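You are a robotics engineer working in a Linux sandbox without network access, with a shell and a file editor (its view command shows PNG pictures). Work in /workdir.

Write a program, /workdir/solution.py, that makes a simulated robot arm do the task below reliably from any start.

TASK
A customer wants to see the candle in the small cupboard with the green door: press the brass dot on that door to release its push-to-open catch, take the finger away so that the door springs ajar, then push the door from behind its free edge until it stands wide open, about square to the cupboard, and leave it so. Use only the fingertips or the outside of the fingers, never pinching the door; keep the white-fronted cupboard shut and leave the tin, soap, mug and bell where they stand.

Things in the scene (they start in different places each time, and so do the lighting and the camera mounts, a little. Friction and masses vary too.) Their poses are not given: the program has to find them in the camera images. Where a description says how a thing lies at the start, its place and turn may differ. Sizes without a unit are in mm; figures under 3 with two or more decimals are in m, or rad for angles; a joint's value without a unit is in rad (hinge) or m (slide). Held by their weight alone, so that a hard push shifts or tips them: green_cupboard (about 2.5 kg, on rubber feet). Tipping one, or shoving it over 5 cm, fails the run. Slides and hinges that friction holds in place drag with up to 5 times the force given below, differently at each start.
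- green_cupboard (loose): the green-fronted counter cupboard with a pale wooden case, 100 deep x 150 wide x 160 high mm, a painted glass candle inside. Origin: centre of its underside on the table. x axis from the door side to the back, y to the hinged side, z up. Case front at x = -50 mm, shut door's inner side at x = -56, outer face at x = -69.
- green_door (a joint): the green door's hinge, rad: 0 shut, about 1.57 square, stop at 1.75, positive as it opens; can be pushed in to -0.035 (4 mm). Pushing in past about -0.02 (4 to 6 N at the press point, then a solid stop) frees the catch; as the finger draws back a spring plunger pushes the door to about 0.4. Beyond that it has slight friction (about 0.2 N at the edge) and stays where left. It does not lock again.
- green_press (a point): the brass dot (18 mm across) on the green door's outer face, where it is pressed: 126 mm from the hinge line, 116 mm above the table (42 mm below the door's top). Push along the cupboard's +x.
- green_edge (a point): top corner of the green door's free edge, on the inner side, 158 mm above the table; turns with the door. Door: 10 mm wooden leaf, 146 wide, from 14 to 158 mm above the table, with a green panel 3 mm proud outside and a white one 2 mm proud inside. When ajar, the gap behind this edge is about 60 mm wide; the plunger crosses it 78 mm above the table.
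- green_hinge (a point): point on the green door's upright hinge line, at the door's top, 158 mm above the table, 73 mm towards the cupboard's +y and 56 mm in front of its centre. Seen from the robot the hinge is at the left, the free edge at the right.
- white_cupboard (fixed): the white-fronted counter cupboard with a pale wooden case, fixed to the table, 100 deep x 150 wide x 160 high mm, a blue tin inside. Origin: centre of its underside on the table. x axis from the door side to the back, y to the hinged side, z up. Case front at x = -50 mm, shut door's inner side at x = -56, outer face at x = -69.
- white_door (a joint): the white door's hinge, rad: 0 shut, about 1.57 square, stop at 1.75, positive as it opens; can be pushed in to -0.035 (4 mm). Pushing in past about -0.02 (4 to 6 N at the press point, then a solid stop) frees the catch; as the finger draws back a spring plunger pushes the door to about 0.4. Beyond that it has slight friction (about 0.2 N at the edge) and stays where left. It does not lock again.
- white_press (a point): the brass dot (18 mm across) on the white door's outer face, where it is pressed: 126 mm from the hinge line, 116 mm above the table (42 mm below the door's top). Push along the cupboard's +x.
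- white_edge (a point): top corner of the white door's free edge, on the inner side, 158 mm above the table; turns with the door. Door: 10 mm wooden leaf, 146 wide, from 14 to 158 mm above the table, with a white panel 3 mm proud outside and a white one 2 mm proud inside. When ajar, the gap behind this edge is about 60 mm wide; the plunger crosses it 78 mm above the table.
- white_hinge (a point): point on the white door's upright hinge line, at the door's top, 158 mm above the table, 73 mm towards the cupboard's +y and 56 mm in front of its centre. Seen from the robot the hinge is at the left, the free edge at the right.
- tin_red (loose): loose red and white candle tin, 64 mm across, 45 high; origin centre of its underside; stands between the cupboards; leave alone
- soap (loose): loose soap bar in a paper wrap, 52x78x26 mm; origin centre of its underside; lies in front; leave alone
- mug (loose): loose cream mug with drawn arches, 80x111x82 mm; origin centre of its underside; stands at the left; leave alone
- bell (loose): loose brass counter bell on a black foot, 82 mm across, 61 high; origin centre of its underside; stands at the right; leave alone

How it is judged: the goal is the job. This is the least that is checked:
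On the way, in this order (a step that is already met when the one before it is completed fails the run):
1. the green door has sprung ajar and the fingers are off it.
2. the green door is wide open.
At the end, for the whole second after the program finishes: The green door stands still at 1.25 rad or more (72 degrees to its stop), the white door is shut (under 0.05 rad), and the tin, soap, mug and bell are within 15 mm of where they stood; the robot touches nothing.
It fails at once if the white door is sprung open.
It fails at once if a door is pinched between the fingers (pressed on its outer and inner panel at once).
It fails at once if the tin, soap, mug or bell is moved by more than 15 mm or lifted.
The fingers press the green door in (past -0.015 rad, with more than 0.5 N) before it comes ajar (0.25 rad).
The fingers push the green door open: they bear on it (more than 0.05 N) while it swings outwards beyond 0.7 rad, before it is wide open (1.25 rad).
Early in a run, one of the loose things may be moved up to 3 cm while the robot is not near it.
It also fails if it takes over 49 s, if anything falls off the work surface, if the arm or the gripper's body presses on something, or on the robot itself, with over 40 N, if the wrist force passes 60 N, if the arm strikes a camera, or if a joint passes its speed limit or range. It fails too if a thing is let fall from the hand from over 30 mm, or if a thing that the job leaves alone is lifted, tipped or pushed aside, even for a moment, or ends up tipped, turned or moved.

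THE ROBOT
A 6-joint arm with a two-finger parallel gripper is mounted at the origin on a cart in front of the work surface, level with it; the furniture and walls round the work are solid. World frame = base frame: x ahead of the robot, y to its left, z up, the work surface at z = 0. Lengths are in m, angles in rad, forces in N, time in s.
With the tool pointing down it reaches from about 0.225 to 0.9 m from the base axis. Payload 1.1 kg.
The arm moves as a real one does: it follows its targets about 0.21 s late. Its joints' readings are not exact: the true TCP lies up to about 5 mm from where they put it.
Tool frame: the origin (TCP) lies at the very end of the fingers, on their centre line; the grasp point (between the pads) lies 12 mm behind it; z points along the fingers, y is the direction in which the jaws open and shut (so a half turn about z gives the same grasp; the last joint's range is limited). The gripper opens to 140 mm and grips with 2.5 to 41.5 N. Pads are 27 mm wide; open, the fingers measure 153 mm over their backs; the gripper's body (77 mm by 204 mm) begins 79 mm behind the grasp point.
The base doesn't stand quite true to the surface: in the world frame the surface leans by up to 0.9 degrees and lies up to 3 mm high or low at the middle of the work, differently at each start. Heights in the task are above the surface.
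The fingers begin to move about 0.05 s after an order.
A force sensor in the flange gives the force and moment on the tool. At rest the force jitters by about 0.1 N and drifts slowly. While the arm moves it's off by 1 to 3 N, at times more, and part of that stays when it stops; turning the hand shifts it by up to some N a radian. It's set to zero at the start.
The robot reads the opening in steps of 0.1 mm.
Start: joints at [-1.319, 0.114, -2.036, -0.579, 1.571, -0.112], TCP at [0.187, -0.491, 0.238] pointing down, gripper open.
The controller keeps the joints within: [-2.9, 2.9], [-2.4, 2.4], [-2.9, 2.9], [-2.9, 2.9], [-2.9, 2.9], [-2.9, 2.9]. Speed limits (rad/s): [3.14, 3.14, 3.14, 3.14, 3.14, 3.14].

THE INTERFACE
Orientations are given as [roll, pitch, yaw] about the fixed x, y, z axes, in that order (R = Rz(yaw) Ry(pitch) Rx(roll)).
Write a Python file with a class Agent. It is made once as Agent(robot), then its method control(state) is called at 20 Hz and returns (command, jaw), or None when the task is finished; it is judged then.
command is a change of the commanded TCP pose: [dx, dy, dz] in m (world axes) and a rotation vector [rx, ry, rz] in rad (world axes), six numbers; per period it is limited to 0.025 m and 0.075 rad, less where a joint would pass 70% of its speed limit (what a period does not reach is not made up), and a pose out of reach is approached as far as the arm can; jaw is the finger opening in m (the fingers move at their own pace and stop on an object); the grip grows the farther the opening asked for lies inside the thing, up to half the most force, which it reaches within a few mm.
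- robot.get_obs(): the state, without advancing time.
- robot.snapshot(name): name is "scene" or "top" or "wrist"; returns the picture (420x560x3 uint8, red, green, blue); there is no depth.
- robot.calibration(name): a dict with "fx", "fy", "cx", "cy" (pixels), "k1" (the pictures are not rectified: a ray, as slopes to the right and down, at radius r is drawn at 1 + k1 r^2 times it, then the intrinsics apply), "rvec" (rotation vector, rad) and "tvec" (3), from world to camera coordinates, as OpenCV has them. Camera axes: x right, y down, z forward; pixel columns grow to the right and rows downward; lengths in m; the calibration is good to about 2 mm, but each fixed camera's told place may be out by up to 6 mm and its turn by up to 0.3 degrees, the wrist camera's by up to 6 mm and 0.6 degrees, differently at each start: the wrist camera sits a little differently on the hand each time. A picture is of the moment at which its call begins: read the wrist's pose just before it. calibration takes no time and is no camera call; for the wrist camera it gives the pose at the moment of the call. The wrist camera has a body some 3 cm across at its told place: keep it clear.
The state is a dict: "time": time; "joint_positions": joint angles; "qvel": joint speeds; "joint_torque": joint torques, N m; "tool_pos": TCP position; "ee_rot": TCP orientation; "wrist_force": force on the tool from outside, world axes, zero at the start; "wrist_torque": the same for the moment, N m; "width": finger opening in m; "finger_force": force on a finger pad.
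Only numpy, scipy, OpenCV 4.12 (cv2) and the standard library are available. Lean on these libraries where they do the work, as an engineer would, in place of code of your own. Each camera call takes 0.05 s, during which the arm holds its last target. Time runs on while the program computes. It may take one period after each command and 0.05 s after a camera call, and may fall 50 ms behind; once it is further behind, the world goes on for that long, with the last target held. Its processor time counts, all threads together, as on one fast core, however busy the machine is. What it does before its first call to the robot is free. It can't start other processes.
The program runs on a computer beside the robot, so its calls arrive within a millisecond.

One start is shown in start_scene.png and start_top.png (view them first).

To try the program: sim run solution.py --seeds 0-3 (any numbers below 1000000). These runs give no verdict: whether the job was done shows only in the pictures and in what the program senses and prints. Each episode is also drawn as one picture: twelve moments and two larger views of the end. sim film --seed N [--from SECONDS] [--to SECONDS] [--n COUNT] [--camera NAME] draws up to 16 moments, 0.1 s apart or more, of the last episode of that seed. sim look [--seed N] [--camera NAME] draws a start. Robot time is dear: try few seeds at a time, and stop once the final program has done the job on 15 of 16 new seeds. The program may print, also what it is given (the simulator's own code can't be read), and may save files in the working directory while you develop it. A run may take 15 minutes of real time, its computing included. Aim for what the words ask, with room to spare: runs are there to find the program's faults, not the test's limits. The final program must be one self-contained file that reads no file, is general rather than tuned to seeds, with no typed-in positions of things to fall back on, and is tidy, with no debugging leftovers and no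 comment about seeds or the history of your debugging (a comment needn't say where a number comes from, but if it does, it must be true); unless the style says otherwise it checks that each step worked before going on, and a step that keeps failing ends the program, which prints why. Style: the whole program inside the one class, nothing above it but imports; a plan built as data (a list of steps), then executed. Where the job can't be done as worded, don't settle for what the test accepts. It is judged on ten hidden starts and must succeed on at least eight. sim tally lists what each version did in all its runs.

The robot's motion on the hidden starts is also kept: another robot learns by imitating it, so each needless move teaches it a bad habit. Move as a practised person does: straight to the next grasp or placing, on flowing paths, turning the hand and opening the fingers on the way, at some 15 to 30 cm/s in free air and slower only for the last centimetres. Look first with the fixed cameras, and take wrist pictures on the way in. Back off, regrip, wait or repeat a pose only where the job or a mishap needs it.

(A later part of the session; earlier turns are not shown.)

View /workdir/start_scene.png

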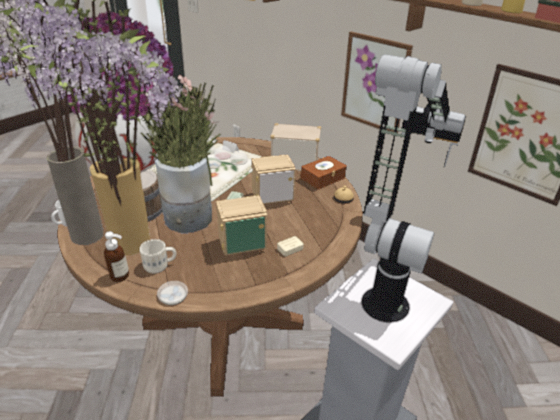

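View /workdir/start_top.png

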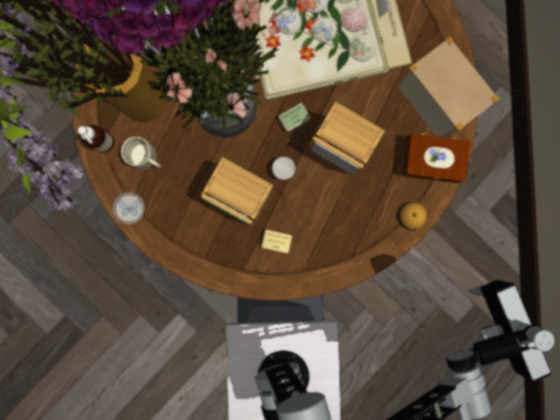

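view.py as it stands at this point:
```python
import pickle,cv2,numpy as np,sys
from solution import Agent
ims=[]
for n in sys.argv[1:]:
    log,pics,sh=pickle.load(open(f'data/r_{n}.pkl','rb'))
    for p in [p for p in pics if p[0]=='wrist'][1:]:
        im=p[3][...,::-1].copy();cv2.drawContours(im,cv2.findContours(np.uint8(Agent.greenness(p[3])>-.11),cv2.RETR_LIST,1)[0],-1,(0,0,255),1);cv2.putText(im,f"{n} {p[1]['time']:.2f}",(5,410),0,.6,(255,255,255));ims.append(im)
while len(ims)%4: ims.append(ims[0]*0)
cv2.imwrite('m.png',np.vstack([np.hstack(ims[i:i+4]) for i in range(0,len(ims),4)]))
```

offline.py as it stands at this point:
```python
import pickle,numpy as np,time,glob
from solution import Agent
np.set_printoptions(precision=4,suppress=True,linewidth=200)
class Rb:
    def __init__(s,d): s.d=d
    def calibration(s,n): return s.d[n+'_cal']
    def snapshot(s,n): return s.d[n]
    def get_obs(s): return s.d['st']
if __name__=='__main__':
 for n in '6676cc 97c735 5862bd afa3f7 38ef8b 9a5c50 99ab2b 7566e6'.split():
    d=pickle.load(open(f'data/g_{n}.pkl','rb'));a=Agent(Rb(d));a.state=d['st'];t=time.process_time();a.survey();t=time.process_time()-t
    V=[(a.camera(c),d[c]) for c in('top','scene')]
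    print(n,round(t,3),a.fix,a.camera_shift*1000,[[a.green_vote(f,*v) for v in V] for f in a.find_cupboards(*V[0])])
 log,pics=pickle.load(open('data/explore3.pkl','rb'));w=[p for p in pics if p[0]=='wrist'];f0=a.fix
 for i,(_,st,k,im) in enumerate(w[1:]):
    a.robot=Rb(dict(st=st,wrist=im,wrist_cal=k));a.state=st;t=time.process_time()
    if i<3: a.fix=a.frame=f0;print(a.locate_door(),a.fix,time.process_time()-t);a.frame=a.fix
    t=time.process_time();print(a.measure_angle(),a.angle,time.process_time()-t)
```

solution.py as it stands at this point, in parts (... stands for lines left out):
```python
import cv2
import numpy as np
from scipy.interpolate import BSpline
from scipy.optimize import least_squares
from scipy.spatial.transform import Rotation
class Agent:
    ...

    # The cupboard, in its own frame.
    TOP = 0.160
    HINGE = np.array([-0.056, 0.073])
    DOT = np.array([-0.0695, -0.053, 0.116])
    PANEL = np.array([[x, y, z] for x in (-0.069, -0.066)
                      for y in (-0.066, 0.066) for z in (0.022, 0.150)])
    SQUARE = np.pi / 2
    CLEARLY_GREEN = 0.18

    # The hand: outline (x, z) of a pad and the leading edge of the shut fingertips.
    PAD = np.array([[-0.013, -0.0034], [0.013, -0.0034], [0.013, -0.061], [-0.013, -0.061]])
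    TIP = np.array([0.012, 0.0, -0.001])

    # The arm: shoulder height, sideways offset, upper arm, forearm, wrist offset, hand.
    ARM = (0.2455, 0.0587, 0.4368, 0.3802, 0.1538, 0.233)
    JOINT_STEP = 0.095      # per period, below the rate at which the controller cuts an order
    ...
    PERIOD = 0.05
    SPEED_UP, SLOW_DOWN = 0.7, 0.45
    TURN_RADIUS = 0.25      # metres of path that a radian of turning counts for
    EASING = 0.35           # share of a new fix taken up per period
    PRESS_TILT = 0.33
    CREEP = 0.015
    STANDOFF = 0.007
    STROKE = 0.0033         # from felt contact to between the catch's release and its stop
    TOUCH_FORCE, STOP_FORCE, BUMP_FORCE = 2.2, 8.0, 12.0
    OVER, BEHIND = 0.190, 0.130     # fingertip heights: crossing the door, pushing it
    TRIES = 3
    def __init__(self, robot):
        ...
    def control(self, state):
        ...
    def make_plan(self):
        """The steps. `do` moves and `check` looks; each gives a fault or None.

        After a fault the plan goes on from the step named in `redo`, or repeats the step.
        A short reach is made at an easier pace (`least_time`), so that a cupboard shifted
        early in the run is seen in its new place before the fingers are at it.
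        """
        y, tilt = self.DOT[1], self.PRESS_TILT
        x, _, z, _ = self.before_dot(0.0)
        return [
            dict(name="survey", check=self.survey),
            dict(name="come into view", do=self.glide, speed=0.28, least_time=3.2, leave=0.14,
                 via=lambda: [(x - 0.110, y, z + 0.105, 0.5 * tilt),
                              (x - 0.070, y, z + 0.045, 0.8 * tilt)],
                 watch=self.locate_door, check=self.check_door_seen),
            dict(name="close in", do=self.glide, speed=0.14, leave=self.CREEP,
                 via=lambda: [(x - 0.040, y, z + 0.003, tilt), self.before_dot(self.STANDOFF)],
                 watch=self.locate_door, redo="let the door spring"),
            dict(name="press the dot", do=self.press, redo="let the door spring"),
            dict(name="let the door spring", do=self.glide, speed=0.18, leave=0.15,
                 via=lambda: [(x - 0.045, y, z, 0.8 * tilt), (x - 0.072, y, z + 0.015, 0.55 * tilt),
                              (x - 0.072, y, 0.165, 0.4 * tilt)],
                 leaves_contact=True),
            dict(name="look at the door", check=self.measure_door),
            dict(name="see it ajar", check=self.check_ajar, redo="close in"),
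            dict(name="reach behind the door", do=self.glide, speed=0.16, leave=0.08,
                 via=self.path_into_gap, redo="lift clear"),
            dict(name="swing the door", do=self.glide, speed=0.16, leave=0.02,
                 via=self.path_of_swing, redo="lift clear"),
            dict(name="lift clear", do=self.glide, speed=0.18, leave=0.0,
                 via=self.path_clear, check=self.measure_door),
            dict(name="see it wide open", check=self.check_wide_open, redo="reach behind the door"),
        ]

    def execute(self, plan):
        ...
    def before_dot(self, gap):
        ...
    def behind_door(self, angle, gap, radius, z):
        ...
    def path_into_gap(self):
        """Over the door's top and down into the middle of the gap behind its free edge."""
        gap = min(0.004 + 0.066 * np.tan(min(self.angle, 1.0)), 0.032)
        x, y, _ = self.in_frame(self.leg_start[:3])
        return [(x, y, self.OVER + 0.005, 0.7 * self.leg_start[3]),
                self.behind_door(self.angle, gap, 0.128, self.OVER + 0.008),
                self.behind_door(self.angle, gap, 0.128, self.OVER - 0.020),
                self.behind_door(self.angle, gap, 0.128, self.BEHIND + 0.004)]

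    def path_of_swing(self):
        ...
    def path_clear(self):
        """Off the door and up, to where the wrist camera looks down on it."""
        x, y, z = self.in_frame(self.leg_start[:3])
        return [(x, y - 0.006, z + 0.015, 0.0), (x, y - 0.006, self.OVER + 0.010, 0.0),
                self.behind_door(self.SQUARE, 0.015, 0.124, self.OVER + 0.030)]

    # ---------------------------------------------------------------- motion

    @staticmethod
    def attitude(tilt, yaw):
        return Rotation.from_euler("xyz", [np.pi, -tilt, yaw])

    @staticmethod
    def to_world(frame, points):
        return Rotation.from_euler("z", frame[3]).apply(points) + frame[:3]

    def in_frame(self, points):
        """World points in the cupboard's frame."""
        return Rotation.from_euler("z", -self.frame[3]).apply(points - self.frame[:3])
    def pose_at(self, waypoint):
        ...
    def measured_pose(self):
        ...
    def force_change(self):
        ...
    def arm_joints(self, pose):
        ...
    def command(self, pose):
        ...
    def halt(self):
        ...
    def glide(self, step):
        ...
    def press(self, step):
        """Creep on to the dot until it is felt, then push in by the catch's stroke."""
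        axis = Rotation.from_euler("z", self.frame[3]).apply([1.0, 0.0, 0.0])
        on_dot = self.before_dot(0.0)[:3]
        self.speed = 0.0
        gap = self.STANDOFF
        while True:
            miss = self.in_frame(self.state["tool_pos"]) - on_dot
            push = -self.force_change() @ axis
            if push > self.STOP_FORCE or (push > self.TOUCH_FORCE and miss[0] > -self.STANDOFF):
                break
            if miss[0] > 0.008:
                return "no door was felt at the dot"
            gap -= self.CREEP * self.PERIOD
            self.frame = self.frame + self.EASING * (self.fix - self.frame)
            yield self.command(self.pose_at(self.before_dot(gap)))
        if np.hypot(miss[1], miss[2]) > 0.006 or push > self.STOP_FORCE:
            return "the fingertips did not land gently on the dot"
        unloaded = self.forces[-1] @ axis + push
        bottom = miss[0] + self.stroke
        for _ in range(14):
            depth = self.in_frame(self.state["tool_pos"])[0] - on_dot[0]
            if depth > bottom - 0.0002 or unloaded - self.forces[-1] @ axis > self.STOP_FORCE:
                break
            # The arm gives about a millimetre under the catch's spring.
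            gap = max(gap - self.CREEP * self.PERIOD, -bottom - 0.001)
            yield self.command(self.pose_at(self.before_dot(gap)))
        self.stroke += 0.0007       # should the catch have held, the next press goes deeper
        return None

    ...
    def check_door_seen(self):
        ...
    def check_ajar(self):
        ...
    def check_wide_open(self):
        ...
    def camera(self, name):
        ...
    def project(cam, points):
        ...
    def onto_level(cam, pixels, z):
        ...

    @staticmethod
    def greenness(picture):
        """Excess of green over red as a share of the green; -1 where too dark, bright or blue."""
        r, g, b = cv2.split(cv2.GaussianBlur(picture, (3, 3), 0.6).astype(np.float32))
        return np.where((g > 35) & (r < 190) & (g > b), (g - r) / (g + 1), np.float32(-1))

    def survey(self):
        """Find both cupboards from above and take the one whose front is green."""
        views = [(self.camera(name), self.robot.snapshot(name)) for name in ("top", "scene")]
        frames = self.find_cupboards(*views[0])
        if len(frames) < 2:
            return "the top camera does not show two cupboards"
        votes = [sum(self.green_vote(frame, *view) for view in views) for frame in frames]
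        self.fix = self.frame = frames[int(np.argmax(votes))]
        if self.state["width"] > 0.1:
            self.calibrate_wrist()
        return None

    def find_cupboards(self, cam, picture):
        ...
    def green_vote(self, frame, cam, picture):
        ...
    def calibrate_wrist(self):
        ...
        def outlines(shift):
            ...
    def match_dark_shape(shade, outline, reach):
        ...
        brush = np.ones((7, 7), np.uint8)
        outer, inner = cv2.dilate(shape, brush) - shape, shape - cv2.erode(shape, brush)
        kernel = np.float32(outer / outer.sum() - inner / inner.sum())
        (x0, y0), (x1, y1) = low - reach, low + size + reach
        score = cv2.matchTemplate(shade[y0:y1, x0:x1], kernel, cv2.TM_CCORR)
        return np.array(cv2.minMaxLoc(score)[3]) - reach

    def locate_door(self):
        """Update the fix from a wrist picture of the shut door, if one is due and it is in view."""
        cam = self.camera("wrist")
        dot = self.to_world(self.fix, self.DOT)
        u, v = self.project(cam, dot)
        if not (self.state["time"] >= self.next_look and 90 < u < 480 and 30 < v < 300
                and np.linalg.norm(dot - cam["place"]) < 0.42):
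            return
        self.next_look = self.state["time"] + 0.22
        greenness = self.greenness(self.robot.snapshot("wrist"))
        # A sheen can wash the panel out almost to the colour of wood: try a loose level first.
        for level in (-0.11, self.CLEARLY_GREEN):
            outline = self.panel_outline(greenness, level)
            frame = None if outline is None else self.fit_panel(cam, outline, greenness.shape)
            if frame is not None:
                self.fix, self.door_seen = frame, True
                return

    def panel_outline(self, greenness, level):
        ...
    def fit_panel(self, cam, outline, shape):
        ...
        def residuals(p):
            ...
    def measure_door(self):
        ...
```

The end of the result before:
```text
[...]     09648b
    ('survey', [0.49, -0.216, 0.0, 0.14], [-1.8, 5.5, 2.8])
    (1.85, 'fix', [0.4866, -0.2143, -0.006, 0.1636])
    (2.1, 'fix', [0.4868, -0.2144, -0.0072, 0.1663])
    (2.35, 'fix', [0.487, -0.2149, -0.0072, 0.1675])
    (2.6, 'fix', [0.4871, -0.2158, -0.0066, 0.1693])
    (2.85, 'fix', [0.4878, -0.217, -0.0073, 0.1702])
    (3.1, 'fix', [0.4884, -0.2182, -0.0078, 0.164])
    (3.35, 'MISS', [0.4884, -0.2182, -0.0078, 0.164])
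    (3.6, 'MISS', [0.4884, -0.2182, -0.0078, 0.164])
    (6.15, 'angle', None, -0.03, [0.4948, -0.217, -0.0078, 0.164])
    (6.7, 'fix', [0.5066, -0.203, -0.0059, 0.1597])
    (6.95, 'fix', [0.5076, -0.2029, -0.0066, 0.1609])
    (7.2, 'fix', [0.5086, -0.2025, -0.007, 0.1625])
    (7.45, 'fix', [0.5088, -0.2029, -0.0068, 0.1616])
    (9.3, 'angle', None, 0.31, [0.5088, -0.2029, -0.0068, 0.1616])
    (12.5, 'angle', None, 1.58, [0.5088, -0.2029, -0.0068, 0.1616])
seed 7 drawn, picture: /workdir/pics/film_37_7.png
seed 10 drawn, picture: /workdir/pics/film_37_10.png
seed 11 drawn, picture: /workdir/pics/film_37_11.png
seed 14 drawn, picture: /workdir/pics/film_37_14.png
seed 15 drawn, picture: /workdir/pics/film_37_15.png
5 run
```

```bash
cd /workdir; python3 view.py 5bb790 5854e9 09648b; python3 -c "
import cv2;m=cv2.imread('m.png');cv2.imwrite('m.png',cv2.resize(m,None,fx=.7,fy=.7,interpolation=cv2.INTER_AREA))"
```

View /workdir/m.png

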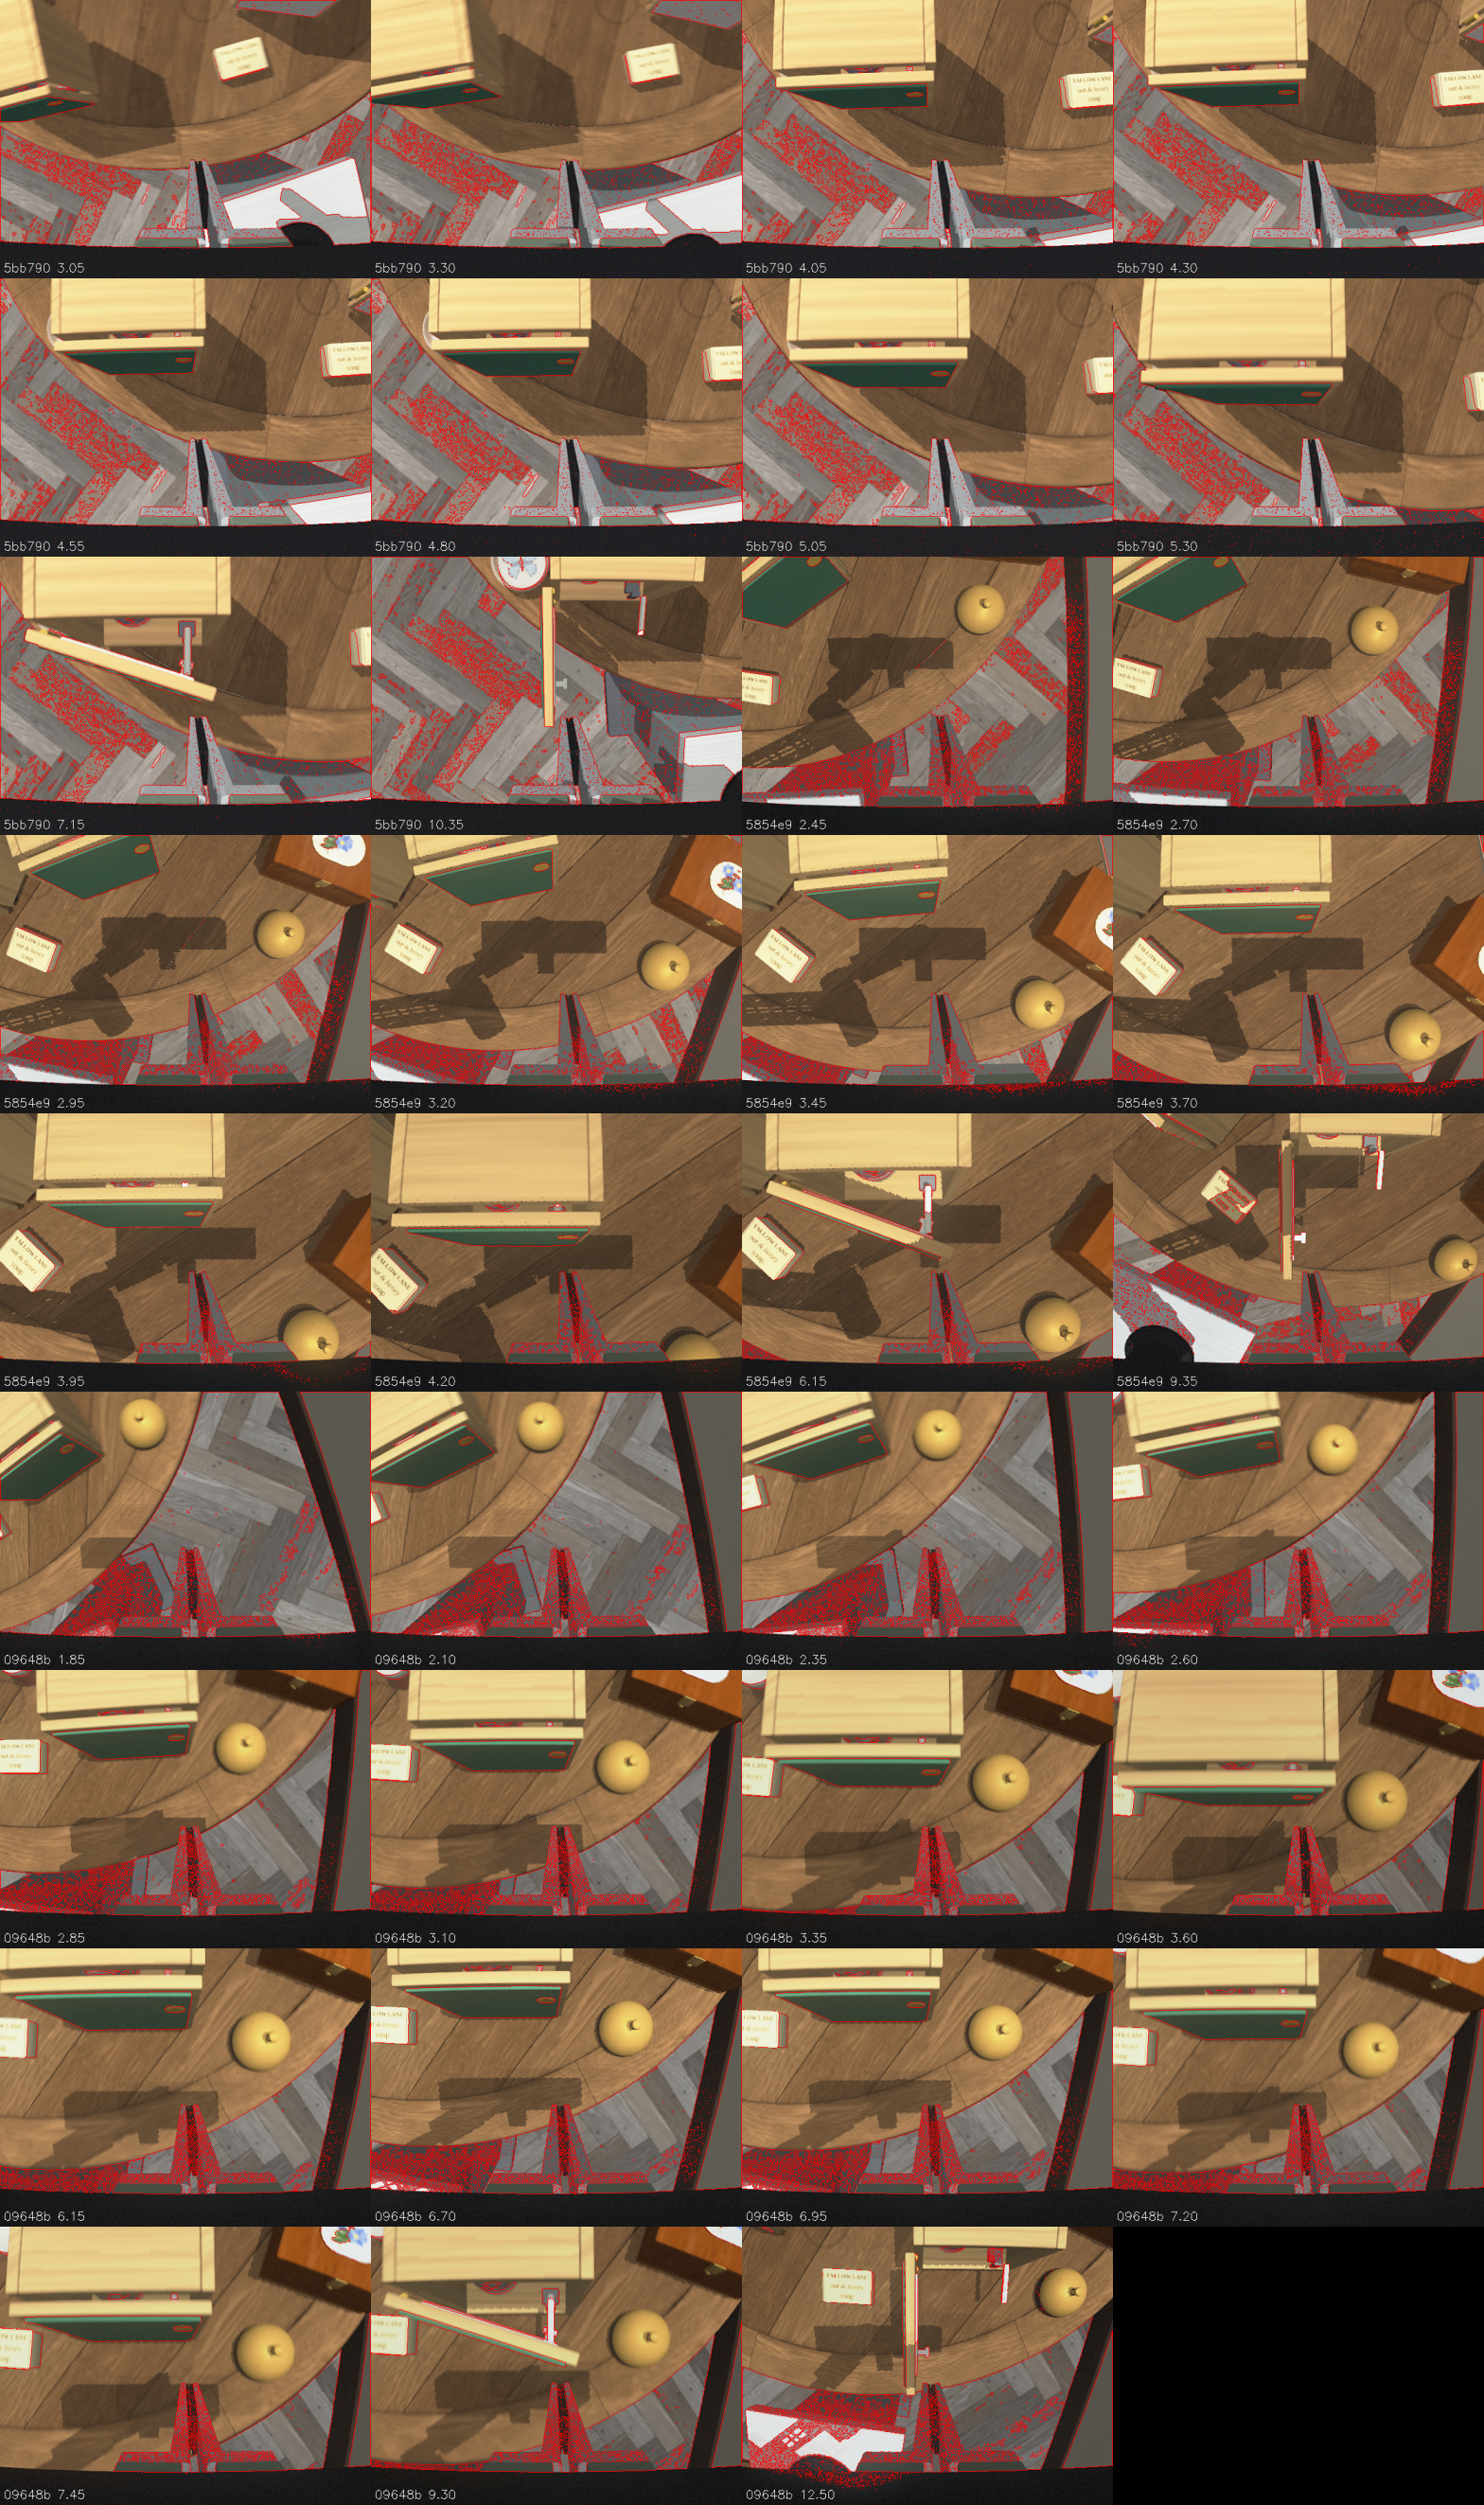

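```bash
cd /workdir; cat > dm.py <<'E'
import pickle,numpy as np,sys,cv2,solution
from solution import Agent
from offline import Rb
np.set_printoptions(precision=4,suppress=True,linewidth=200)
ls=solution.least_squares;last=[]
def L(*a,**k): r=ls(*a,**k);last.append((r,a[1]));return r
solution.least_squares=L
ims=[]
for n,ts in(('5bb790',(3.05,3.3,5.3)),('09648b',(3.35,3.6,6.15))):
    log,pics,sh=pickle.load(open(f'data/r_{n}.pkl','rb'));a=Agent(None);a.camera_shift=sh
    for nm,st,k,im in [p for p in pics if p[0]=='wrist' and round(p[1]['time'],2) in ts]:
        a.fix=a.frame=[l for l in log if l['time']<=st['time']-.01][-1]['frame']
        a.robot=Rb(dict(st=st,wrist=im,wrist_cal=k));a.state=st;cam=a.camera('wrist');g=a.greenness(im);v=cv2.resize(im[40:200,0:400,::-1],None,fx=2.5,fy=2.5)
        for lv,col in((-.11,(0,0,255)),(.18,(255,0,0))):
            o=a.panel_outline(g,lv);f=a.fit_panel(cam,o,g.shape);r,x0=last[-1]
            for p in o: cv2.circle(v,(int(p[0]*2.5+1),int((p[1]-40)*2.5+1)),1,col)
            print(n,round(st['time'],2),lv,f is not None,x0[:4],r.x,r.nfev,np.percentile(abs(r.fun),[50,85]).round(1),r.fun[-7:].round(1))
        ims.append(v)
cv2.imwrite('m.png',np.hstack([np.vstack(ims[:3]),np.vstack(ims[3:])]))
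E
python3 dm.py
```

View /workdir/m.png

```text
5bb790 3.05 -0.11 False [ 0.4383  0.2558  0.     -0.1396] [ 0.4557  0.2992  0.0013 -0.3006 -0.1031 -0.22  ] 13 [1.6 4.3] [  0.    9.1   1.1   0.6   0.3 -25.8 -55. ]
5bb790 3.05 0.18 False [ 0.439   0.2578  0.     -0.1396] [ 0.4553  0.2966  0.0015 -0.2915 -0.0242 -0.2077] 17 [2.  4.3] [  0.    7.5   0.5   5.    0.4  -6.  -51.9]
5bb790 3.3 -0.11 False [ 0.4406  0.2759  0.     -0.1396] [ 0.397   0.2191  0.0741 -0.2712 -0.0294  1.5281] 15 [14.8 60.3] [103.4  38.9 -38.5 -27.8  18.5  -7.3 382. ]
5bb790 3.3 0.18 False [ 0.4411  0.2779  0.     -0.1396] [ 0.4653  0.3138 -0.0235 -0.1159 -0.0139 -0.0002] 14 [0.3 0.6] [ 0.   0.3 -1.6 -0.6 -5.9 -3.5 -0. ]
5bb790 5.3 -0.11 False [ 0.4661  0.3038 -0.0084 -0.1178] [ 0.4261  0.3323  0.0836 -0.0622  0.1395  0.7023] 17 [13.3 34.7] [  0.  176.6 -26.8 -21.   20.9  34.9 175.6]
5bb790 5.3 0.18 True [ 0.4656  0.3043 -0.0084 -0.1178] [ 0.4636  0.3043 -0.0092 -0.1176 -0.0127 -0.0166] 9 [0.4 1.5] [ 4.8  0.5 -1.1 -1.6 -2.3 -3.2 -4.2]
09648b 3.35 -0.11 False [ 0.4914 -0.218  -0.0077  0.1651] [ 0.4638 -0.2108  0.0958  0.1592  0.0064 -0.0892] 19 [ 2.4 16.2] [  0.   -5.4  -0.5 -29.8  24.    1.6 -22.3]
09648b 3.35 0.18 False [ 0.4904 -0.2181 -0.0077  0.1651] [ 0.4963 -0.2175 -0.007   0.1606 -0.0007 -0.2294] 18 [0.4 0.6] [ -0.3   0.4   0.2  -1.   -1.8  -0.2 -57.3]
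09648b 3.6 -0.11 False [ 0.4915 -0.2187 -0.0078  0.1642] [ 0.4758 -0.2099  0.0806  0.1614  0.0085 -0.0495] 24 [ 0.9 11.5] [  0.   -1.6  -0.9 -31.2  20.2   2.1 -12.4]
09648b 3.6 0.18 False [ 0.4914 -0.2182 -0.0078  0.1642] [ 0.4931 -0.2185 -0.0064  0.1612 -0.0006 -0.1545] 14 [0.1 0.3] [  0.2  -0.4   0.2   0.1  -1.6  -0.1 -38.6]
09648b 6.15 -0.11 True [ 0.5093 -0.2028 -0.0078  0.164 ] [ 0.506  -0.2032 -0.005   0.1589  0.0097  0.0154] 9 [0.3 0.8] [ 1.9 -1.1 -0.2 -1.3 -1.2  2.4  3.8]
09648b 6.15 0.18 False [ 0.496  -0.2021 -0.0078  0.164 ] [ 0.5134 -0.1992 -0.0816  0.178   0.0153 -0.0669] 17 [1.4 4.9] [-19.7   7.5  -0.2   0.3 -20.4   3.8 -16.7]
```

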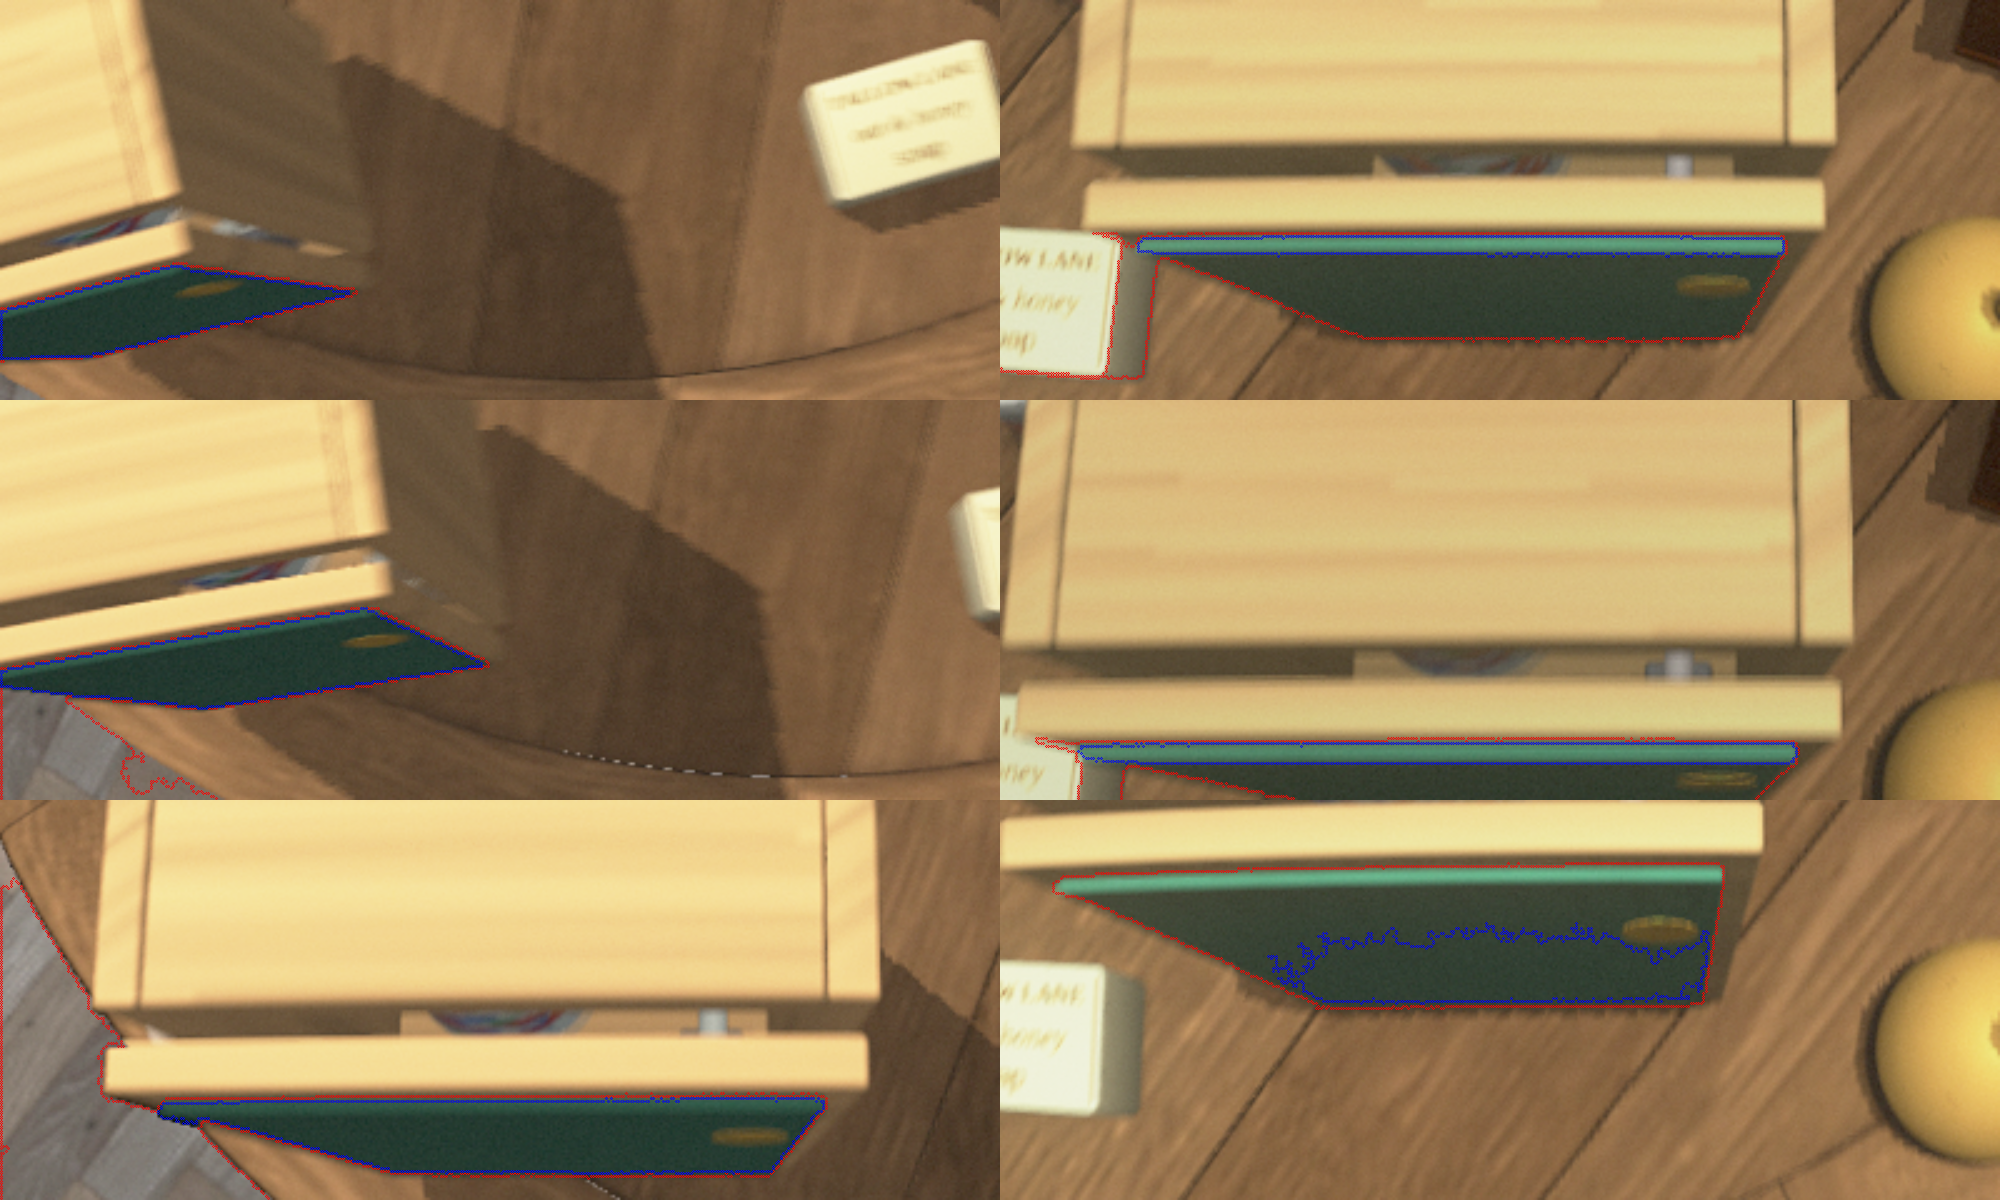

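```bash
cd /workdir; cp solution.py old.py; python3 - <<'E'
s=open('solution.py').read()
def rep(a,b):
    global s
    assert s.count(a)==1,a
    s=s.replace(a,b)
i=s.index('    def locate_door')
s=s[:i]+'''    def sight_door(self, angles):
        """The door in a wrist picture: its angle and its hinge's offset from the fix, or None.

        What is measured is the green panel's top edge, which stays clearly green when a
        sheen washes out the face. Laid on to the level of that edge, the rest of the panel
        falls on its outer side, so the edge is the long inner side of the green outline.
        """
        cam = self.camera("wrist")
        picture = cv2.GaussianBlur(self.robot.snapshot("wrist"), (3, 3), 0.6)
        r, g, b = cv2.split(np.float32(picture))
        mask = np.uint8((g > 35) & (r < 0.86 * g) & (b < 0.89 * g))
        mask = cv2.morphologyEx(mask, cv2.MORPH_CLOSE, np.ones((5, 5), np.uint8))
        level = self.fix[2] + self.PANEL[:, 2].max()
        turn = Rotation.from_euler("z", -self.fix[3])
        hinge = self.to_world(self.fix, [*self.HINGE, 0.0])
        outlines = []
        for contour in cv2.findContours(mask, cv2.RETR_EXTERNAL, cv2.CHAIN_APPROX_NONE)[0]:
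            if len(contour) < 100:
                continue
            pixels = contour[:, 0]
            points = turn.apply(self.onto_level(cam, pixels, level) - hinge)[:, :2]
            middle = points.mean(axis=0)
            if np.ptp(points, axis=0).max() > 0.05 and middle[0] < 0.03 and np.hypot(*middle) < 0.14:
                outlines.append(np.c_[points, np.any((pixels < 2) | (pixels > np.array(mask.shape[::-1]) - 3), axis=1)])
        if not outlines:
            return None
        points, at_border = np.vstack(outlines)[:, :2], np.vstack(outlines)[:, 2] > 0

        depths = points @ [np.cos(angles), -np.sin(angles)]
        sunk = np.percentile(depths, 99, axis=0) - depths
        best = np.argmax(np.maximum(1 - abs(sunk) / 0.0015, 0).sum(axis=0))
        angle = angles[best]
        inwards = np.array([np.cos(angle), -np.sin(angle)])
        outwards = np.array([inwards[1], -inwards[0]])
        on_edge = abs(sunk[:, best]) < 0.0015
        along = points[on_edge] @ outwards
        length, full = np.ptp(along), np.ptp(self.PANEL[:, 1])
        if not 0.6 * full < length < 1.1 * full:
            return None
        cut = at_border[on_edge]
        if cut[along > along.max() - 0.005].any():
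            return None
        # The edge's apparent length gives its height, and so the scale about the camera.
        whole = not cut.any() and length > 0.92 * full
        scale = full / length if whole else 1.0
        below = turn.apply(cam["place"] - hinge)[:2]
        end = np.median(depths[on_edge, best]) * inwards + along.max() * outwards
        end = below + scale * (end - below)
        offset = end + self.LEAF * inwards - (self.HINGE[1] + full / 2) * outwards
        return float(angle), np.r_[offset, (1 - scale) * (cam["place"][2] - level)]

    def track_cupboard(self):
        """Update the fix from the shut door, if a picture is due and the door is in view."""
        cam = self.camera("wrist")
        dot = self.to_world(self.fix, self.DOT)
        u, v = self.project(cam, dot)
        if not (self.state["time"] >= self.next_look and 130 < u < 480 and 45 < v < 300
                and np.linalg.norm(dot - cam["place"]) < 0.42):
            return
        self.next_look = self.state["time"] + 0.22
        sight = self.sight_door(np.arange(-0.15, 0.15, 0.004))
        if sight and np.linalg.norm(sight[1]) < 0.06:
            angle, offset = sight
            hinge = np.r_[self.HINGE, 0.0]
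            turned = np.r_[self.to_world(self.fix, hinge + offset), self.fix[3] - angle]
            self.fix, self.door_seen = np.r_[self.to_world(turned, -hinge), turned[3]], True

    def measure_door(self):
        """Measure the door's angle, and follow the hinge if the cupboard has moved."""
        sight = self.sight_door(np.arange(-0.1, 1.9, 0.01))
        if not sight:
            return "the wrist camera does not see the door"
        self.angle, (x, y, _) = sight
        if np.hypot(x, y) > 0.007:
            self.fix = self.frame = np.r_[self.to_world(self.fix, [x, y, 0.0]), self.fix[3]]
        return None
'''
i=s.index('    @staticmethod\n    def greenness');j=s.index('    def survey')
s=s[:i]+s[j:]
rep("    CLEARLY_GREEN = 0.18\n","")
rep("    SQUARE = np","    LEAF = 0.010\n    SQUARE = np")
s=s.replace("self.locate_door","self.track_cupboard")
open('solution.py','w').write(s)
E
cat > replay3.py <<'E'
import pickle,numpy as np,sys,time,glob
from solution import Agent
from offline import Rb
np.set_printoptions(precision=1,suppress=True)
for n in sys.argv[1:]:
    log,pics,sh=pickle.load(open(f'data/r_{n}.pkl','rb'));a=Agent(None);a.camera_shift=sh;a.fix=log[0]['frame'];ref=log[-1]['frame']
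    for nm,st,k,im in [p for p in pics if p[0]=='wrist'][1:]:
        leg=[l for l in log if l['time']<=st['time']+.001][-2]['leg']
        a.robot=Rb(dict(st=st,wrist=im,wrist_cal=k));a.state=st;a.frame=ref;f=a.fix;t=time.process_time()
        if leg[:4] in('let ','lift'):
            s=a.sight_door(np.arange(-.1,1.9,.01));print(n,round(st['time'],2),'   door',s and (round(s[0],2),s[1]*1000),round(time.process_time()-t,3))
        else:
            a.next_look=0;a.track_cupboard();print(n,round(st['time'],2),'skip' if a.next_look==0 else 'MISS' if f is a.fix else 'ok',(a.in_frame(a.to_world(a.fix,a.DOT))-a.DOT)*1000,round(a.fix[3]-ref[3],3),round(time.process_time()-t,3))
E
python3 replay3.py 5bb790 5854e9 09648b 85d16b 14eaec 9048c3 d2f37b c92717 d5b0af
```

```text
5bb790 3.05 skip [  4.1 -21.8   8.5] -0.021 0.0
5bb790 3.3 ok [-4.7  0.4  8.5] 0.013 0.018
5bb790 4.05 ok [-1.6  0.5 -0.6] 0.007 0.011
5bb790 4.3 ok [-1.7  0.8 -1.5] 0.009 0.01
5bb790 4.55 ok [-1.6  1.2 -1.1] 0.007 0.01
5bb790 4.8 ok [-0.4  0.5 -2.3] 0.009 0.01
5bb790 5.05 ok [-0.5  0.2 -1.1] 0.007 0.011
5bb790 5.3 ok [-0.7  0.8  0.2] 0.005 0.01
5bb790 7.15    door (0.31, array([-3.3,  0.4, -0.2])) 0.01
5bb790 10.35    door (1.57, array([-0.3,  0.1, -0.3])) 0.009
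5854e9 2.45 skip [-9.2 23.4 -0.4] -0.009 0.0
5854e9 2.7 skip [-9.2 23.4 -0.4] -0.009 0.0
5854e9 2.95 skip [-9.2 23.4 -0.4] -0.009 0.0
5854e9 3.2 ok [ 0.3  1.7 -1. ] 0.001 0.011
5854e9 3.45 ok [ 0.1  1.2 -1.8] -0.001 0.011
5854e9 3.7 ok [-0.2  0.7 -1.2] 0.001 0.012
5854e9 3.95 ok [-0.5  0.8 -1.6] -0.005 0.012
5854e9 4.2 ok [-0.7  0.2 -0.8] -0.003 0.012
5854e9 6.15    door (0.35, array([-0.8,  1. ,  0.1])) 0.012
5854e9 9.35    door (1.57, array([ 0.5,  1.8, -1.7])) 0.011
09648b 1.85 skip [-21.8  -8.4   6.8] -0.022 0.0
09648b 2.1 ok [-27.3 -11.2   6.8] 0.004 0.008
09648b 2.35 ok [-25.3 -10.1   2.4] 0.002 0.008
09648b 2.6 ok [-23.9  -9.4  -0.1] 0.004 0.008
09648b 2.85 ok [-22.6 -10.3  -2.5] 0.006 0.008
09648b 3.1 ok [-23.3 -12.   -0.4] 0.0 0.007
09648b 3.35 ok [-22.8 -12.3  -0.7] -0.002 0.007
09648b 3.6 ok [-22.8 -12.8   0.4] 0.0 0.007
09648b 6.15    door (-0.0, array([19.2, 12.7,  2.4])) 0.008
09648b 6.7    door (-0.0, array([20.1, 13.1,  0.3])) 0.011
09648b 6.95 ok [-2.   0.4  0.1] -0.002 0.009
09648b 7.2 ok [-0.8  0.4 -0.4] -0.004 0.008
09648b 7.45 ok [-0.6 -0.   0. ] -0.002 0.007
09648b 9.3    door (0.31, array([-3.9,  0.5,  1.9])) 0.008
09648b 12.5    door (1.58, array([-2.9,  0.9,  0. ])) 0.007
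85d16b 2.95 skip [-13.4  18.2   1. ] 0.023 0.0
85d16b 3.2 ok [-16.9  14.3   1. ] 0.001 0.008
85d16b 3.45 ok [-0.5  0.9  0.6] -0.001 0.007
85d16b 3.7 ok [0.  0.3 0.4] -0.003 0.007
85d16b 3.95 ok [0.2 0.2 1. ] 0.003 0.007
85d16b 4.2 ok [0.  0.  1.3] 0.001 0.007
85d16b 6.05    door (0.29, array([-0.1,  0.1, -0.2])) 0.008
85d16b 9.25    door (1.56, array([0.9, 0.9, 1.5])) 0.008
14eaec 2.25 skip [17.1 16.1  2.9] 0.002 0.0
14eaec 2.5 ok [ 7.2 11.7  2.9] -0.004 0.008
14eaec 2.75 ok [ 8.8 12.9 -0. ] -0.002 0.007
14eaec 3.0 ok [-1.1  0.7 -0.2] 0.0 0.006
14eaec 3.25 ok [-0.4  0.2 -0.8] 0.002 0.006
14eaec 3.5 ok [-0.6  0.  -0.2] -0.004 0.006
14eaec 3.75 ok [-0.2 -0.1  0.5] 0.002 0.007
14eaec 5.7    door (0.33, array([-0.4,  0.3,  0.1])) 0.006
14eaec 8.9    door (1.57, array([ 0.4,  0.9, -0.7])) 0.006
9048c3 2.0 skip [-2.7 28.9  4.1] 0.024 0.0
9048c3 2.25 ok [-11.8  22.9   0.3] -0.002 0.006
9048c3 2.5 ok [-0.3 -0.2  0.1] -0.004 0.006
9048c3 2.75 ok [-0.2  0.   0.7] -0.002 0.006
9048c3 4.9    door (0.35, array([-0.8,  0. ,  1. ])) 0.006
9048c3 8.15    door (1.55, array([0.2, 1.2, 0.4])) 0.006
d2f37b 2.45 skip [ 7.8 19.3 -3.2] -0.025 0.0
d2f37b 2.7 ok [ 1.3 19.5 -3.2] -0.003 0.006
d2f37b 2.95 ok [ 0.1 18.   0.5] -0.005 0.006
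d2f37b 3.2 ok [-0.4  0.2 -0.6] -0.003 0.006
d2f37b 3.45 ok [-0.5 -0.1  0.5] -0.001 0.006
d2f37b 5.35    door (0.39, array([-0.8,  0.6,  0.5])) 0.006
d2f37b 8.45    door (1.53, array([ 1. ,  1.3, -0.8])) 0.006
c92717 2.7 skip [-20.5   6.4   0.3] -0.006 0.0
c92717 2.95 ok [-0.1  2.4 -3. ] 0.004 0.006
c92717 3.2 ok [-0.1  0.7 -0.9] 0.006 0.006
c92717 3.45 ok [ 0.2  0.2 -0.8] 0.004 0.005
c92717 3.7 ok [ 0.3  0.3 -1.1] 0.002 0.005
c92717 5.65    door (0.32, array([-0.4,  0.1,  0.4])) 0.005
c92717 8.9    door (1.54, array([ 0.6,  0.8, -0.1])) 0.005
d5b0af 2.45 ok [-1.7  0.4  1.3] 0.004 0.006
d5b0af 2.6 ok [-1.1  0.6  1. ] 0.002 0.005
d5b0af 2.9 ok [-0.4 -0.1  1.7] 0.004 0.005
d5b0af 4.95    door (0.37, array([-1.6,  0.7,  0.7])) 0.005
d5b0af 8.2    door (1.54, array([0.1, 0.3, 2. ])) 0.005
```

```bash
cd /workdir; python3 - <<'E'
s=open('solution.py').read()
def rep(a,b):
    global s
    assert s.count(a)==1,a
    s=s.replace(a,b)
rep('''            gap -= self.CREEP * self.PERIOD
            self.frame''','''            gap -= self.CREEP * self.PERIOD
            if abs(miss[0]) > 0.0035:   # no pictures while contact is due: the force needs watching
                self.track_cupboard()
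            if np.linalg.norm(self.fix[:2] - self.frame[:2]) > 0.004:
                gap = self.STANDOFF
            self.frame''')
rep('''            if miss[0] > 0.008:
''','''            if gap < -0.012:
''')
rep("min(0.004 + 0.066 * np.tan","min(0.0045 + 0.068 * np.tan")
s=s.replace("gap, 0.128,","gap, 0.132,")
i=s.index('    def sight_door');j=s.index('        depths = points @')
s=s[:i]+'''    def green_outline(self, cam, picture, level):
        """Outline of the long green patches near the hinge, laid on to a level plane.

        Gives the points, from the hinge in the cupboard's axes, and which of them lie
        on the picture's border.
        """
        r, g, b = cv2.split(np.float32(cv2.GaussianBlur(picture, (3, 3), 0.6)))
        mask = np.uint8((g > 35) & (r < 0.86 * g) & (b < 0.89 * g))
        mask = cv2.morphologyEx(mask, cv2.MORPH_CLOSE, np.ones((5, 5), np.uint8))
        kept = [np.empty((0, 4))]
        for contour in cv2.findContours(mask, cv2.RETR_EXTERNAL, cv2.CHAIN_APPROX_NONE)[0]:
            if len(contour) > 100:
                points = self.from_hinge(self.onto_level(cam, contour[:, 0], level))
                x, y = points.mean(axis=0)
                if np.ptp(points, axis=0).max() > 0.05 and x < 0.03 and np.hypot(x, y) < 0.14:
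                    kept.append(np.c_[points, contour[:, 0]])
        points, pixels = np.hsplit(np.vstack(kept), 2)
        return points, np.any((pixels < 2) | (pixels > np.array(mask.shape[::-1]) - 3), axis=1)

    def from_hinge(self, points):
        """World points as (x, y) from the hinge of the latest fix, in the cupboard's axes."""
        return Rotation.from_euler("z", -self.fix[3]).apply(points - self.fix[:3])[..., :2] - self.HINGE

    def sight_door(self, angles):
        """The door in a wrist picture: its angle and its hinge's offset from the fix, or None.

        What is measured is the green panel's top edge, which stays clearly green when a
        sheen washes out the face. Laid on to the level of that edge, the rest of the panel
        falls on its outer side, so the edge is the long inner side of the green outline.
        """
        cam = self.camera("wrist")
        level = self.fix[2] + self.PANEL[:, 2].max()
        points, at_border = self.green_outline(cam, self.robot.snapshot("wrist"), level)
        if not len(points):
            return None
'''+s[j:]
rep('''below = turn.apply(cam["place"] - hinge)[:2]''','''below = self.from_hinge(cam["place"])''')
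rep('''        along = points[on_edge] @ outwards
        length, full = np.ptp(along), np.ptp(self.PANEL[:, 1])
        if not 0.6 * full < length < 1.1 * full:
            return None
        cut = at_border[on_edge]
        if cut[along > along.max() - 0.005].any():
            return None
''','''        along, cut = points[on_edge] @ outwards, at_border[on_edge]
        length, full = np.ptp(along) if len(along) else 0.0, np.ptp(self.PANEL[:, 1])
        if not 0.6 * full < length < 1.1 * full or cut[along > along.max() - 0.005].any():
            return None
''')
open('solution.py','w').write(s)
E
sed -i 's/locate_door/track_cupboard/g' mkdbg.py; python3 replay3.py 5bb790 | tail -5; python3 mkdbg.py; sim run dbg.py --seeds 11,15,8,12,13
```

```text
5bb790 4.8 ok [-0.4  0.5 -2.3] 0.009 0.01
5bb790 5.05 ok [-0.5  0.2 -1.1] 0.007 0.009
5bb790 5.3 ok [-0.7  0.8  0.2] 0.005 0.009
5bb790 7.15    door (0.31, array([-3.3,  0.4, -0.2])) 0.013
5bb790 10.35    door (1.57, array([-0.3,  0.1, -0.3])) 0.011
seed 11: ran (10.85 s)
  peaks (forces smoothed over 0.04 s; joint_speed as a share of its limit): {'wrist_N': 7.15, 'joint_speed': 0.36}
  printed:
    Done: the green door stands open at 1.56 rad.
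    5bb790
    ('survey', [0.466, 0.28, 0.0, -0.14], [3.5, -1.9, -2.6])
    (3.15, 'fix', [0.4578, 0.305, 0.0, -0.1056])
    (3.4, 'fix', [0.4634, 0.3112, -0.0175, -0.1076])
    (3.65, 'fix', [0.4632, 0.3069, -0.0127, -0.1096])
    (3.9, 'fix', [0.463, 0.3049, -0.0101, -0.1116])
    (4.15, 'fix', [0.4629, 0.3047, -0.0088, -0.1136])
    (4.4, 'fix', [0.4624, 0.3049, -0.0081, -0.1116])
    (4.65, 'fix', [0.4621, 0.3051, -0.008, -0.1096])
    (6.2, 'angle', None, 0.32, [0.4621, 0.3051, -0.008, -0.1096])
    (9.4, 'angle', None, 1.56, [0.4621, 0.3051, -0.008, -0.1096])
seed 15: ran (11.0 s)
  peaks (forces smoothed over 0.04 s; joint_speed as a share of its limit): {'wrist_N': 6.16, 'joint_speed': 0.28}
  printed:
    Done: the green door stands open at 1.59 rad.
    09648b
    ('survey', [0.49, -0.216, 0.0, 0.14], [-1.8, 5.5, 2.8])
    (2.05, 'fix', [0.4836, -0.2181, 0.0, 0.1616])
    (2.3, 'fix', [0.4855, -0.2161, -0.0051, 0.1636])
    (2.55, 'fix', [0.486, -0.2166, -0.0058, 0.1656])
    (2.8, 'fix', [0.4875, -0.2161, -0.0087, 0.1676])
    (3.05, 'fix', [0.4877, -0.2182, -0.0076, 0.1616])
    (3.3, 'fix', [0.4884, -0.2186, -0.008, 0.1596])
    (3.55, 'fix', [0.4886, -0.2195, -0.0066, 0.1576])
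    (3.8, 'fix', [0.4875, -0.2194, -0.0055, 0.1636])
    (4.05, 'fix', [0.5067, -0.2036, -0.0055, 0.1616])
    (4.3, 'fix', [0.5071, -0.2031, -0.0055, 0.1636])
    (4.55, 'fix', [0.5071, -0.2036, -0.0051, 0.1616])
    (4.8, 'fix', [0.5068, -0.2034, -0.0056, 0.1636])
    (6.25, 'angle', None, 0.31, [0.5068, -0.2034, -0.0056, 0.1636])
    (9.55, 'angle', None, 1.59, [0.5068, -0.2034, -0.0056, 0.1636])
seed 8: ran (10.85 s)
  peaks (forces smoothed over 0.04 s; joint_speed as a share of its limit): {'wrist_N': 6.7, 'joint_speed': 0.4}
  printed:
    Done: the green door stands open at 1.56 rad.
    b759c7
    ('survey', [0.546, 0.124, 0.0, -0.07], [0.2, 1.9, 1.0])
    (3.0, 'fix', [0.5559, 0.1259, 0.0, -0.0718])
    (3.25, 'fix', [0.5585, 0.1277, -0.0054, -0.0698])
    (3.5, 'fix', [0.5587, 0.1266, -0.0054, -0.0718])
    (3.75, 'fix', [0.5585, 0.1254, -0.0043, -0.0738])
    (4.0, 'fix', [0.5585, 0.1256, -0.0037, -0.0758])
    (4.25, 'fix', [0.5586, 0.1258, -0.0035, -0.0738])
    (4.5, 'fix', [0.5582, 0.1254, -0.003, -0.0758])
    (4.75, 'fix', [0.558, 0.1253, -0.0029, -0.0778])
    (6.2, 'angle', None, 0.33, [0.558, 0.1253, -0.0029, -0.0778])
    (9.4, 'angle', None, 1.56, [0.558, 0.1253, -0.0029, -0.0778])
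seed 12: ran (10.4 s)
  peaks (forces smoothed over 0.04 s; joint_speed as a share of its limit): {'wrist_N': 5.91, 'joint_speed': 0.33}
  printed:
    Done: the green door stands open at 1.57 rad.
    19182d
    ('survey', [0.618, -0.22, 0.0, -0.349], [-2.9, 0.7, 3.1])
    (2.4, 'fix', [0.604, -0.2161, 0.0, -0.3511])
    (2.65, 'fix', [0.6029, -0.2169, 0.0018, -0.3531])
    (2.9, 'fix', [0.6028, -0.2171, 0.0022, -0.3511])
    (3.15, 'fix', [0.6026, -0.2175, 0.0022, -0.3531])
    (3.4, 'fix', [0.6028, -0.2177, 0.002, -0.3511])
    (3.65, 'fix', [0.6031, -0.218, 0.0017, -0.3531])
    (3.9, 'fix', [0.603, -0.2181, 0.0017, -0.3511])
    (4.15, 'fix', [0.6027, -0.2184, 0.0023, -0.3531])
    (5.75, 'angle', None, 0.38, [0.6027, -0.2184, 0.0023, -0.3531])
    (8.95, 'angle', None, 1.57, [0.6027, -0.2184, 0.0023, -0.3531])
seed 13: ran (10.8 s)
  peaks (forces smoothed over 0.04 s; joint_speed as a share of its limit): {'wrist_N': 5.84, 'joint_speed': 0.38}
  printed:
    Done: the green door stands open at 1.57 rad.
    b62b73
    ('survey', [0.57, 0.176, 0.0, 0.279], [-1.2, -3.1, 1.8])
    (3.0, 'fix', [0.5555, 0.1467, -0.0022, 0.2853])
    (3.25, 'fix', [0.5555, 0.1462, -0.002, 0.2833])
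    (3.5, 'fix', [0.5554, 0.1454, -0.0008, 0.2853])
    (3.75, 'fix', [0.5555, 0.1458, -0.0014, 0.2873])
    (4.0, 'fix', [0.5553, 0.145, -0.0007, 0.2813])
    (4.25, 'fix', [0.5552, 0.145, -0.0008, 0.2833])
    (4.5, 'fix', [0.5553, 0.1454, -0.0013, 0.2853])
    (4.75, 'fix', [0.5554, 0.1452, -0.001, 0.2833])
    (6.15, 'angle', None, 0.38, [0.5554, 0.1452, -0.001, 0.2833])
    (9.35, 'angle', None, 1.57, [0.5554, 0.1452, -0.001, 0.2833])
seed 8 drawn, picture: /workdir/pics/film_42_8.png
seed 11 drawn, picture: /workdir/pics/film_42_11.png
seed 12 drawn, picture: /workdir/pics/film_42_12.png
seed 13 drawn, picture: /workdir/pics/film_42_13.png
seed 15 drawn, picture: /workdir/pics/film_42_15.png
5 run
```

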